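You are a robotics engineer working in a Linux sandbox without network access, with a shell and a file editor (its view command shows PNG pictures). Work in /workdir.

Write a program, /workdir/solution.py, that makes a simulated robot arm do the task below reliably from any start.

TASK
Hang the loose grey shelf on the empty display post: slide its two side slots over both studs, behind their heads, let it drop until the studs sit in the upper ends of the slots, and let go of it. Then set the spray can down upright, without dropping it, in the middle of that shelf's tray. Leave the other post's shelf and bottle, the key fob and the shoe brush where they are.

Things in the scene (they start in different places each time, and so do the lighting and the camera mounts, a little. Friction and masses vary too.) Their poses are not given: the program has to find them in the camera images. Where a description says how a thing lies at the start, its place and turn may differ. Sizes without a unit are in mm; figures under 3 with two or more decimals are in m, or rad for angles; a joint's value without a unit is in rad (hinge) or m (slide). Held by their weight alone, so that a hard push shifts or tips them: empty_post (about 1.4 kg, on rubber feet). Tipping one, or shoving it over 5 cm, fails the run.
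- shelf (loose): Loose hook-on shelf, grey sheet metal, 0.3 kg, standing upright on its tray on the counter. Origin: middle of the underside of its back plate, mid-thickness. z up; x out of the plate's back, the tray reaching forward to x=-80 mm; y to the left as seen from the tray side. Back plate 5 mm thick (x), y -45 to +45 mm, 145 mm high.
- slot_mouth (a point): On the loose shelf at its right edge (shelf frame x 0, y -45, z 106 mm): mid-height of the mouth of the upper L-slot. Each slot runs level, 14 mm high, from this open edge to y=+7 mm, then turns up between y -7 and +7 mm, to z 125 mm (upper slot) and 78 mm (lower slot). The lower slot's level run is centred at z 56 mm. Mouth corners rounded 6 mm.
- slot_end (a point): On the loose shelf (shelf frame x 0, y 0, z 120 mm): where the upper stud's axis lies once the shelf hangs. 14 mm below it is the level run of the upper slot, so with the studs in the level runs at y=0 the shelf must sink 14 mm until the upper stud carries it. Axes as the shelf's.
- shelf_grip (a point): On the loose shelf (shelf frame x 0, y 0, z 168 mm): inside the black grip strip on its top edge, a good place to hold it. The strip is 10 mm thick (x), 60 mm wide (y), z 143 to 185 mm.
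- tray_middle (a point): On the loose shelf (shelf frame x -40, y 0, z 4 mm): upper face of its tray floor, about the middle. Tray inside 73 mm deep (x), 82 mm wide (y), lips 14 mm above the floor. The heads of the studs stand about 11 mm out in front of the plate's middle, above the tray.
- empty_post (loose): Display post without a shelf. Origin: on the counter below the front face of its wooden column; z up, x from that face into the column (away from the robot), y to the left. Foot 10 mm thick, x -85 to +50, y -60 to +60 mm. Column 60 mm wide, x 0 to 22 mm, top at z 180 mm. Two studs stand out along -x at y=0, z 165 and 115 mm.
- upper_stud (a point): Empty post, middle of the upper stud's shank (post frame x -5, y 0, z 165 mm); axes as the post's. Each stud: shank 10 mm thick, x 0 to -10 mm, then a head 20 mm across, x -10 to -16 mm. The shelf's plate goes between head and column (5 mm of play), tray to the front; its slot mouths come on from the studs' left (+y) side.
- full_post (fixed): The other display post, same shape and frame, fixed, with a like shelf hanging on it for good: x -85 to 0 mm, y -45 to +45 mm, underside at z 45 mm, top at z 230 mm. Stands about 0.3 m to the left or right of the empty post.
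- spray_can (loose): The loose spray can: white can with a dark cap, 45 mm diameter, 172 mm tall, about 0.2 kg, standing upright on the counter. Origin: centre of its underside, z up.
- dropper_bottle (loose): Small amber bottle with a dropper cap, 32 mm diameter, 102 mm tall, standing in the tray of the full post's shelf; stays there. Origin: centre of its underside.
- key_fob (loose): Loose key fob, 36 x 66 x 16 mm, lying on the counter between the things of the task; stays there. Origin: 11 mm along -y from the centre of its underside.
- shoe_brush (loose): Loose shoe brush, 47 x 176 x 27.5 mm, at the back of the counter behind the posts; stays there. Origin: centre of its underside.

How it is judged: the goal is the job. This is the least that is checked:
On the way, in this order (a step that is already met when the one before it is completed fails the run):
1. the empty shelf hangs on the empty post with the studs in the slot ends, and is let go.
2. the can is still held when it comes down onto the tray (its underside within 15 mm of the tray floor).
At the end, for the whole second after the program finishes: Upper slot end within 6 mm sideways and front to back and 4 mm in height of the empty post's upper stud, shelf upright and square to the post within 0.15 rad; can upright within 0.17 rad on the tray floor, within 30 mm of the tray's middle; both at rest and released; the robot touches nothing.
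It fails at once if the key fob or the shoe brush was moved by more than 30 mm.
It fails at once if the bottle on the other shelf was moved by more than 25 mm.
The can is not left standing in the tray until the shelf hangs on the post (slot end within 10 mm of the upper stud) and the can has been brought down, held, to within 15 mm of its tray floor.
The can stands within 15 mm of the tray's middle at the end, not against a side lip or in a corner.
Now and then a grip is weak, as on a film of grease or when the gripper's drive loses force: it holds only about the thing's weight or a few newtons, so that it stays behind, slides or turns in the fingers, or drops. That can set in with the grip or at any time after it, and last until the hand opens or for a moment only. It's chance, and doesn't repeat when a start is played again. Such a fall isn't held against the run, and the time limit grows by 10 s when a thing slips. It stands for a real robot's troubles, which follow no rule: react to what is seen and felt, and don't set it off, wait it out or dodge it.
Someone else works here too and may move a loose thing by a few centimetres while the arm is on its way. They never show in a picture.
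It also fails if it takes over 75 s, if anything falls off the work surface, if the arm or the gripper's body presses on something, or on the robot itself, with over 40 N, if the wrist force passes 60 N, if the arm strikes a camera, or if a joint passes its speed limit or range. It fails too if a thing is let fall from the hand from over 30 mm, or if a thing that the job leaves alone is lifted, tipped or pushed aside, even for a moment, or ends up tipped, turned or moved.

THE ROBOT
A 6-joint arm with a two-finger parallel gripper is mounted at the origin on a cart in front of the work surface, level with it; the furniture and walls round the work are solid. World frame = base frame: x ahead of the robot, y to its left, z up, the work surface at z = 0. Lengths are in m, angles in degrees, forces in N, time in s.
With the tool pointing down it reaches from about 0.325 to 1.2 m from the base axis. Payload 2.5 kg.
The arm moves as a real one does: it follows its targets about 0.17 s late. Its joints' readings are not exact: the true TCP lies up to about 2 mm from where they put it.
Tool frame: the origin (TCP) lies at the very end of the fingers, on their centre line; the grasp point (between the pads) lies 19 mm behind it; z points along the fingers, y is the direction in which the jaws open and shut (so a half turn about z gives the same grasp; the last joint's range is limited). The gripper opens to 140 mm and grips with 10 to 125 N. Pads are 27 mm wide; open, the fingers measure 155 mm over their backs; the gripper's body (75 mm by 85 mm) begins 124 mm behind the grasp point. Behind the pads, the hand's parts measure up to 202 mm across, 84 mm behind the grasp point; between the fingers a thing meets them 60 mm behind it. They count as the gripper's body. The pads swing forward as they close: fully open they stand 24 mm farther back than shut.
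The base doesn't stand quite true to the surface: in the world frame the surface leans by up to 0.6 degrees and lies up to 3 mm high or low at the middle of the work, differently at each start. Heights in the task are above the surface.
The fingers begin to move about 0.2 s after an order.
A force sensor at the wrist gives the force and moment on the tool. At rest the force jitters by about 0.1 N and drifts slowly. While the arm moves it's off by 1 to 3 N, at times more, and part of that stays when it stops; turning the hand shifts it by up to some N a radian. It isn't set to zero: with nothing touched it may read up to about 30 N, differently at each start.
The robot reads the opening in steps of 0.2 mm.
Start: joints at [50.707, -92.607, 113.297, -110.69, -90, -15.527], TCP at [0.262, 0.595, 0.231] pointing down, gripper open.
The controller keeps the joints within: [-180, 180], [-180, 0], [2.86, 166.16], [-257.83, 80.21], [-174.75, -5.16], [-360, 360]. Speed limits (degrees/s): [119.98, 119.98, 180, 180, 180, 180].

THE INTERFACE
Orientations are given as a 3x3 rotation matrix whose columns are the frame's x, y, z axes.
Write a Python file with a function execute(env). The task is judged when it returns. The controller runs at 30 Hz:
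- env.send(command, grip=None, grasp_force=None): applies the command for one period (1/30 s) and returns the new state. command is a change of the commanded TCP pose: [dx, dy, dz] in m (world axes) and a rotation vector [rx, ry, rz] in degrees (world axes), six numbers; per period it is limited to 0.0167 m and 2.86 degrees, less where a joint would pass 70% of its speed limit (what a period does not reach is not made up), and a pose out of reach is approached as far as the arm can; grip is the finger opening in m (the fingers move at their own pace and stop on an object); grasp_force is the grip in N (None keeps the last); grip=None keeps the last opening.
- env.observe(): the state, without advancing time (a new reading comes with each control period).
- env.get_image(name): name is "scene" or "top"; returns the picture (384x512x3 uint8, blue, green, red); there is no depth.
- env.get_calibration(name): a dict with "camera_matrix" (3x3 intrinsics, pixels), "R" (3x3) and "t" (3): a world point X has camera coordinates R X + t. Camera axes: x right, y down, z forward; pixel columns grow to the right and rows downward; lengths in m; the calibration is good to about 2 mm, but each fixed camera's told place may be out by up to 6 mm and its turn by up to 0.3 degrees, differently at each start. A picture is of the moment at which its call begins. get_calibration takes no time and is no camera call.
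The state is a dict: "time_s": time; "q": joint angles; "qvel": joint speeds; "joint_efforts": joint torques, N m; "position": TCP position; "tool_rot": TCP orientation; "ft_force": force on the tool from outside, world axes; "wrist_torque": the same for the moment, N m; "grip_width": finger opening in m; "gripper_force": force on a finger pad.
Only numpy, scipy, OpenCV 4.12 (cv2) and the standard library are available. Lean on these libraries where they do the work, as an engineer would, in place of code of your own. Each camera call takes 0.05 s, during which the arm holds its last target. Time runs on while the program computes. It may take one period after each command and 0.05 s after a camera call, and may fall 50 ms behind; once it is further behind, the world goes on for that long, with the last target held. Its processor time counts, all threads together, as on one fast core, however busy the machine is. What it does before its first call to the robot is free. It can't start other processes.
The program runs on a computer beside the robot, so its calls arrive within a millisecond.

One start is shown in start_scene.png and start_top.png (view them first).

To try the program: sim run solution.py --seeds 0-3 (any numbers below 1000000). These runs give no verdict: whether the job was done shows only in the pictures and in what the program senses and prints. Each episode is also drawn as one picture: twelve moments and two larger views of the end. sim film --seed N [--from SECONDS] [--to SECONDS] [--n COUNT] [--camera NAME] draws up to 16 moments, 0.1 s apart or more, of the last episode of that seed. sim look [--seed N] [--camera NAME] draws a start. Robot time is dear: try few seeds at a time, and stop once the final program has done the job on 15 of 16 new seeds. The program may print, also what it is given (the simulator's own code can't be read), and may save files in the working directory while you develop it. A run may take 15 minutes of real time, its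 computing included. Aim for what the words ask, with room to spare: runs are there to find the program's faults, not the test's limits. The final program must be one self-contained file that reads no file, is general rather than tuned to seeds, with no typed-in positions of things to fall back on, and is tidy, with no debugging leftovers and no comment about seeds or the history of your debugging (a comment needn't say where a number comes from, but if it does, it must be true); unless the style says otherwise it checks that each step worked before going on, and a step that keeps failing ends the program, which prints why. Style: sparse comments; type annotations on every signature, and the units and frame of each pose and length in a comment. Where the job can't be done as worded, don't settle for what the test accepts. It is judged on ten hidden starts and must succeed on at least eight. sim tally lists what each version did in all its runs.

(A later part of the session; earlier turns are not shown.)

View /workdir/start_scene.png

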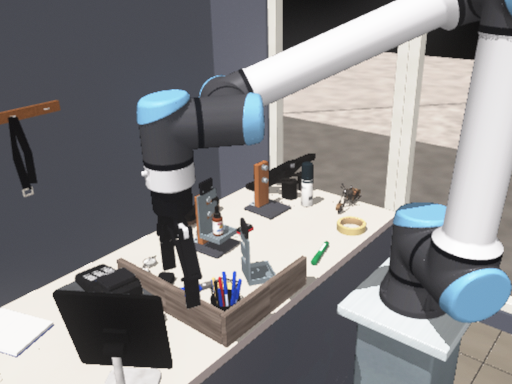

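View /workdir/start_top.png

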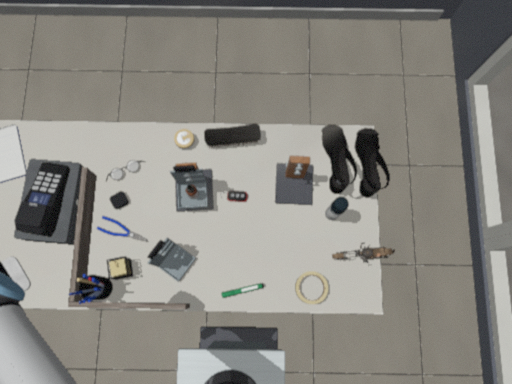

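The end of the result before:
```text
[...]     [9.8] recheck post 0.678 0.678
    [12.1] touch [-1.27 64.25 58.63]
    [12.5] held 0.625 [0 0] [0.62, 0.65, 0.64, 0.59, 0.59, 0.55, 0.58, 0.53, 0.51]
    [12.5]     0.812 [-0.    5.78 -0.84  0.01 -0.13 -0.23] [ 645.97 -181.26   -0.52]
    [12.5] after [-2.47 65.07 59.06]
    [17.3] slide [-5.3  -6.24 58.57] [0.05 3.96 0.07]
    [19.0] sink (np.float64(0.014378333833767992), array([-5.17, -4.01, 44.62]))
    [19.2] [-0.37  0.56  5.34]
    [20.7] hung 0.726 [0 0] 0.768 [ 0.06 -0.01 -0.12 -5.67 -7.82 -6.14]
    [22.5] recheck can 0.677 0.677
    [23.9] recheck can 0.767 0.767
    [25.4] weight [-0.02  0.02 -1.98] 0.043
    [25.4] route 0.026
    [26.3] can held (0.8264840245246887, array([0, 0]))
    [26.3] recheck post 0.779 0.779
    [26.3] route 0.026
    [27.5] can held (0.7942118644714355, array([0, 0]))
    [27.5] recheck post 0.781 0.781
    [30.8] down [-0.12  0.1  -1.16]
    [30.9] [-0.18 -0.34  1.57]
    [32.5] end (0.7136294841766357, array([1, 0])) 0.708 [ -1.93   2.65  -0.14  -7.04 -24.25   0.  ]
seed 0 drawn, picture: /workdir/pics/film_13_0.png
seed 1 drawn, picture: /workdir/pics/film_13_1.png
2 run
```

View /workdir/pics/film_13_1.png

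```bash
cd /workdir; python3 plot.py 1 9 33; python3 ims.py 0 4 5 6 7 8 9 10 13
```

View /workdir/pics/p.png

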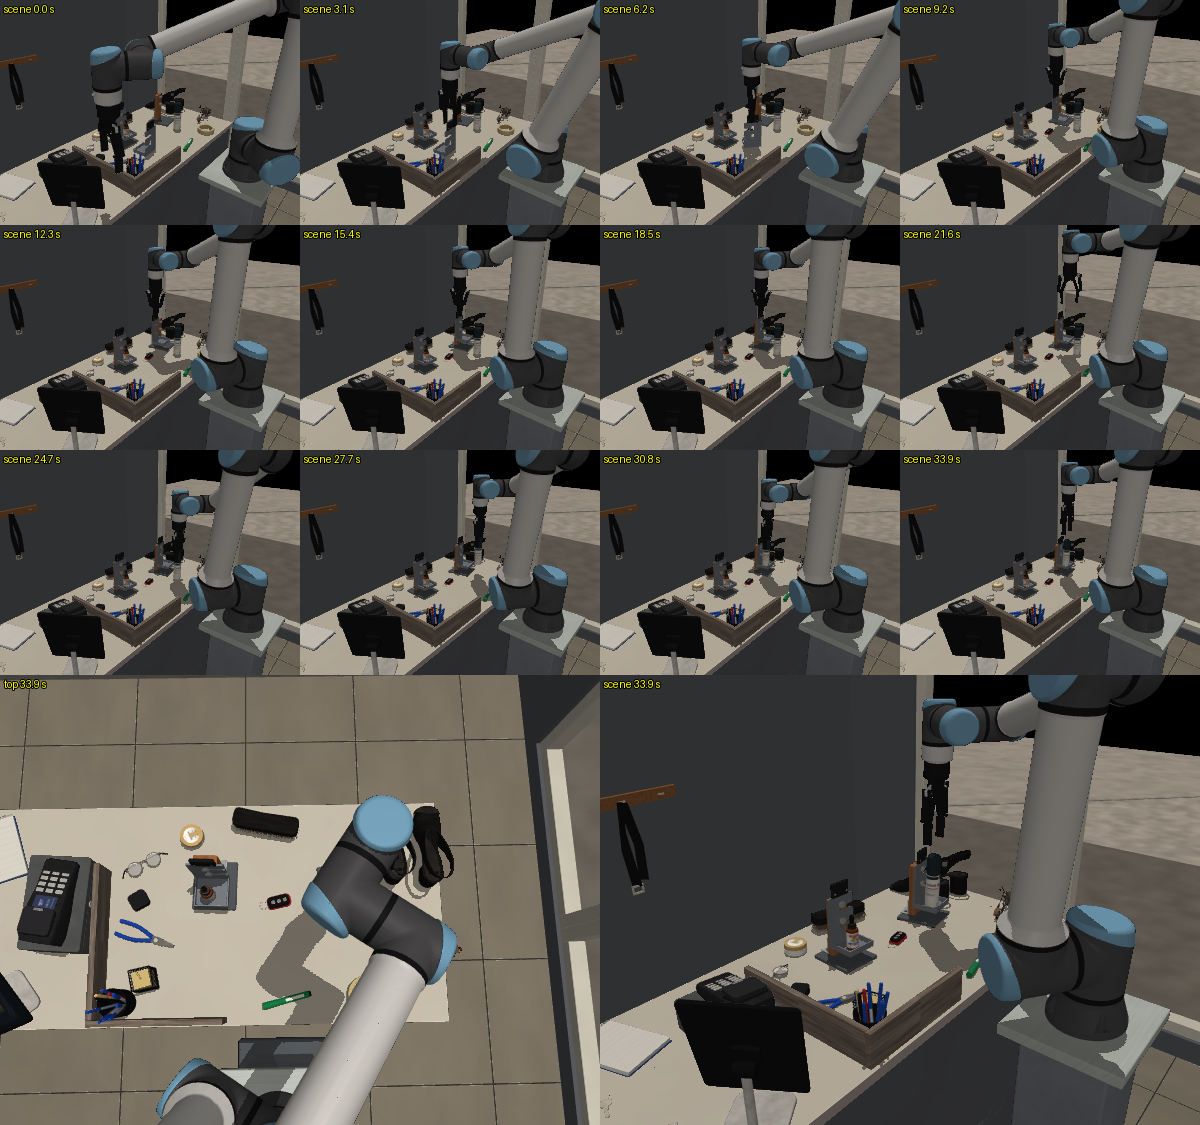

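```text
[(0, 'top', 0.0), (1, 'scene', 0.1), (2, 'scene', 2.7), (3, 'scene', 4.0), (4, 'scene', 4.6), (5, 'scene', 7.2), (6, 'scene', 8.8), (7, 'scene', 11.4), (8, 'scene', 19.0), (9, 'scene', 20.9), (10, 'scene', 22.3), (11, 'scene', 25.7), (12, 'scene', 26.8), (13, 'scene', 31.8)]
```

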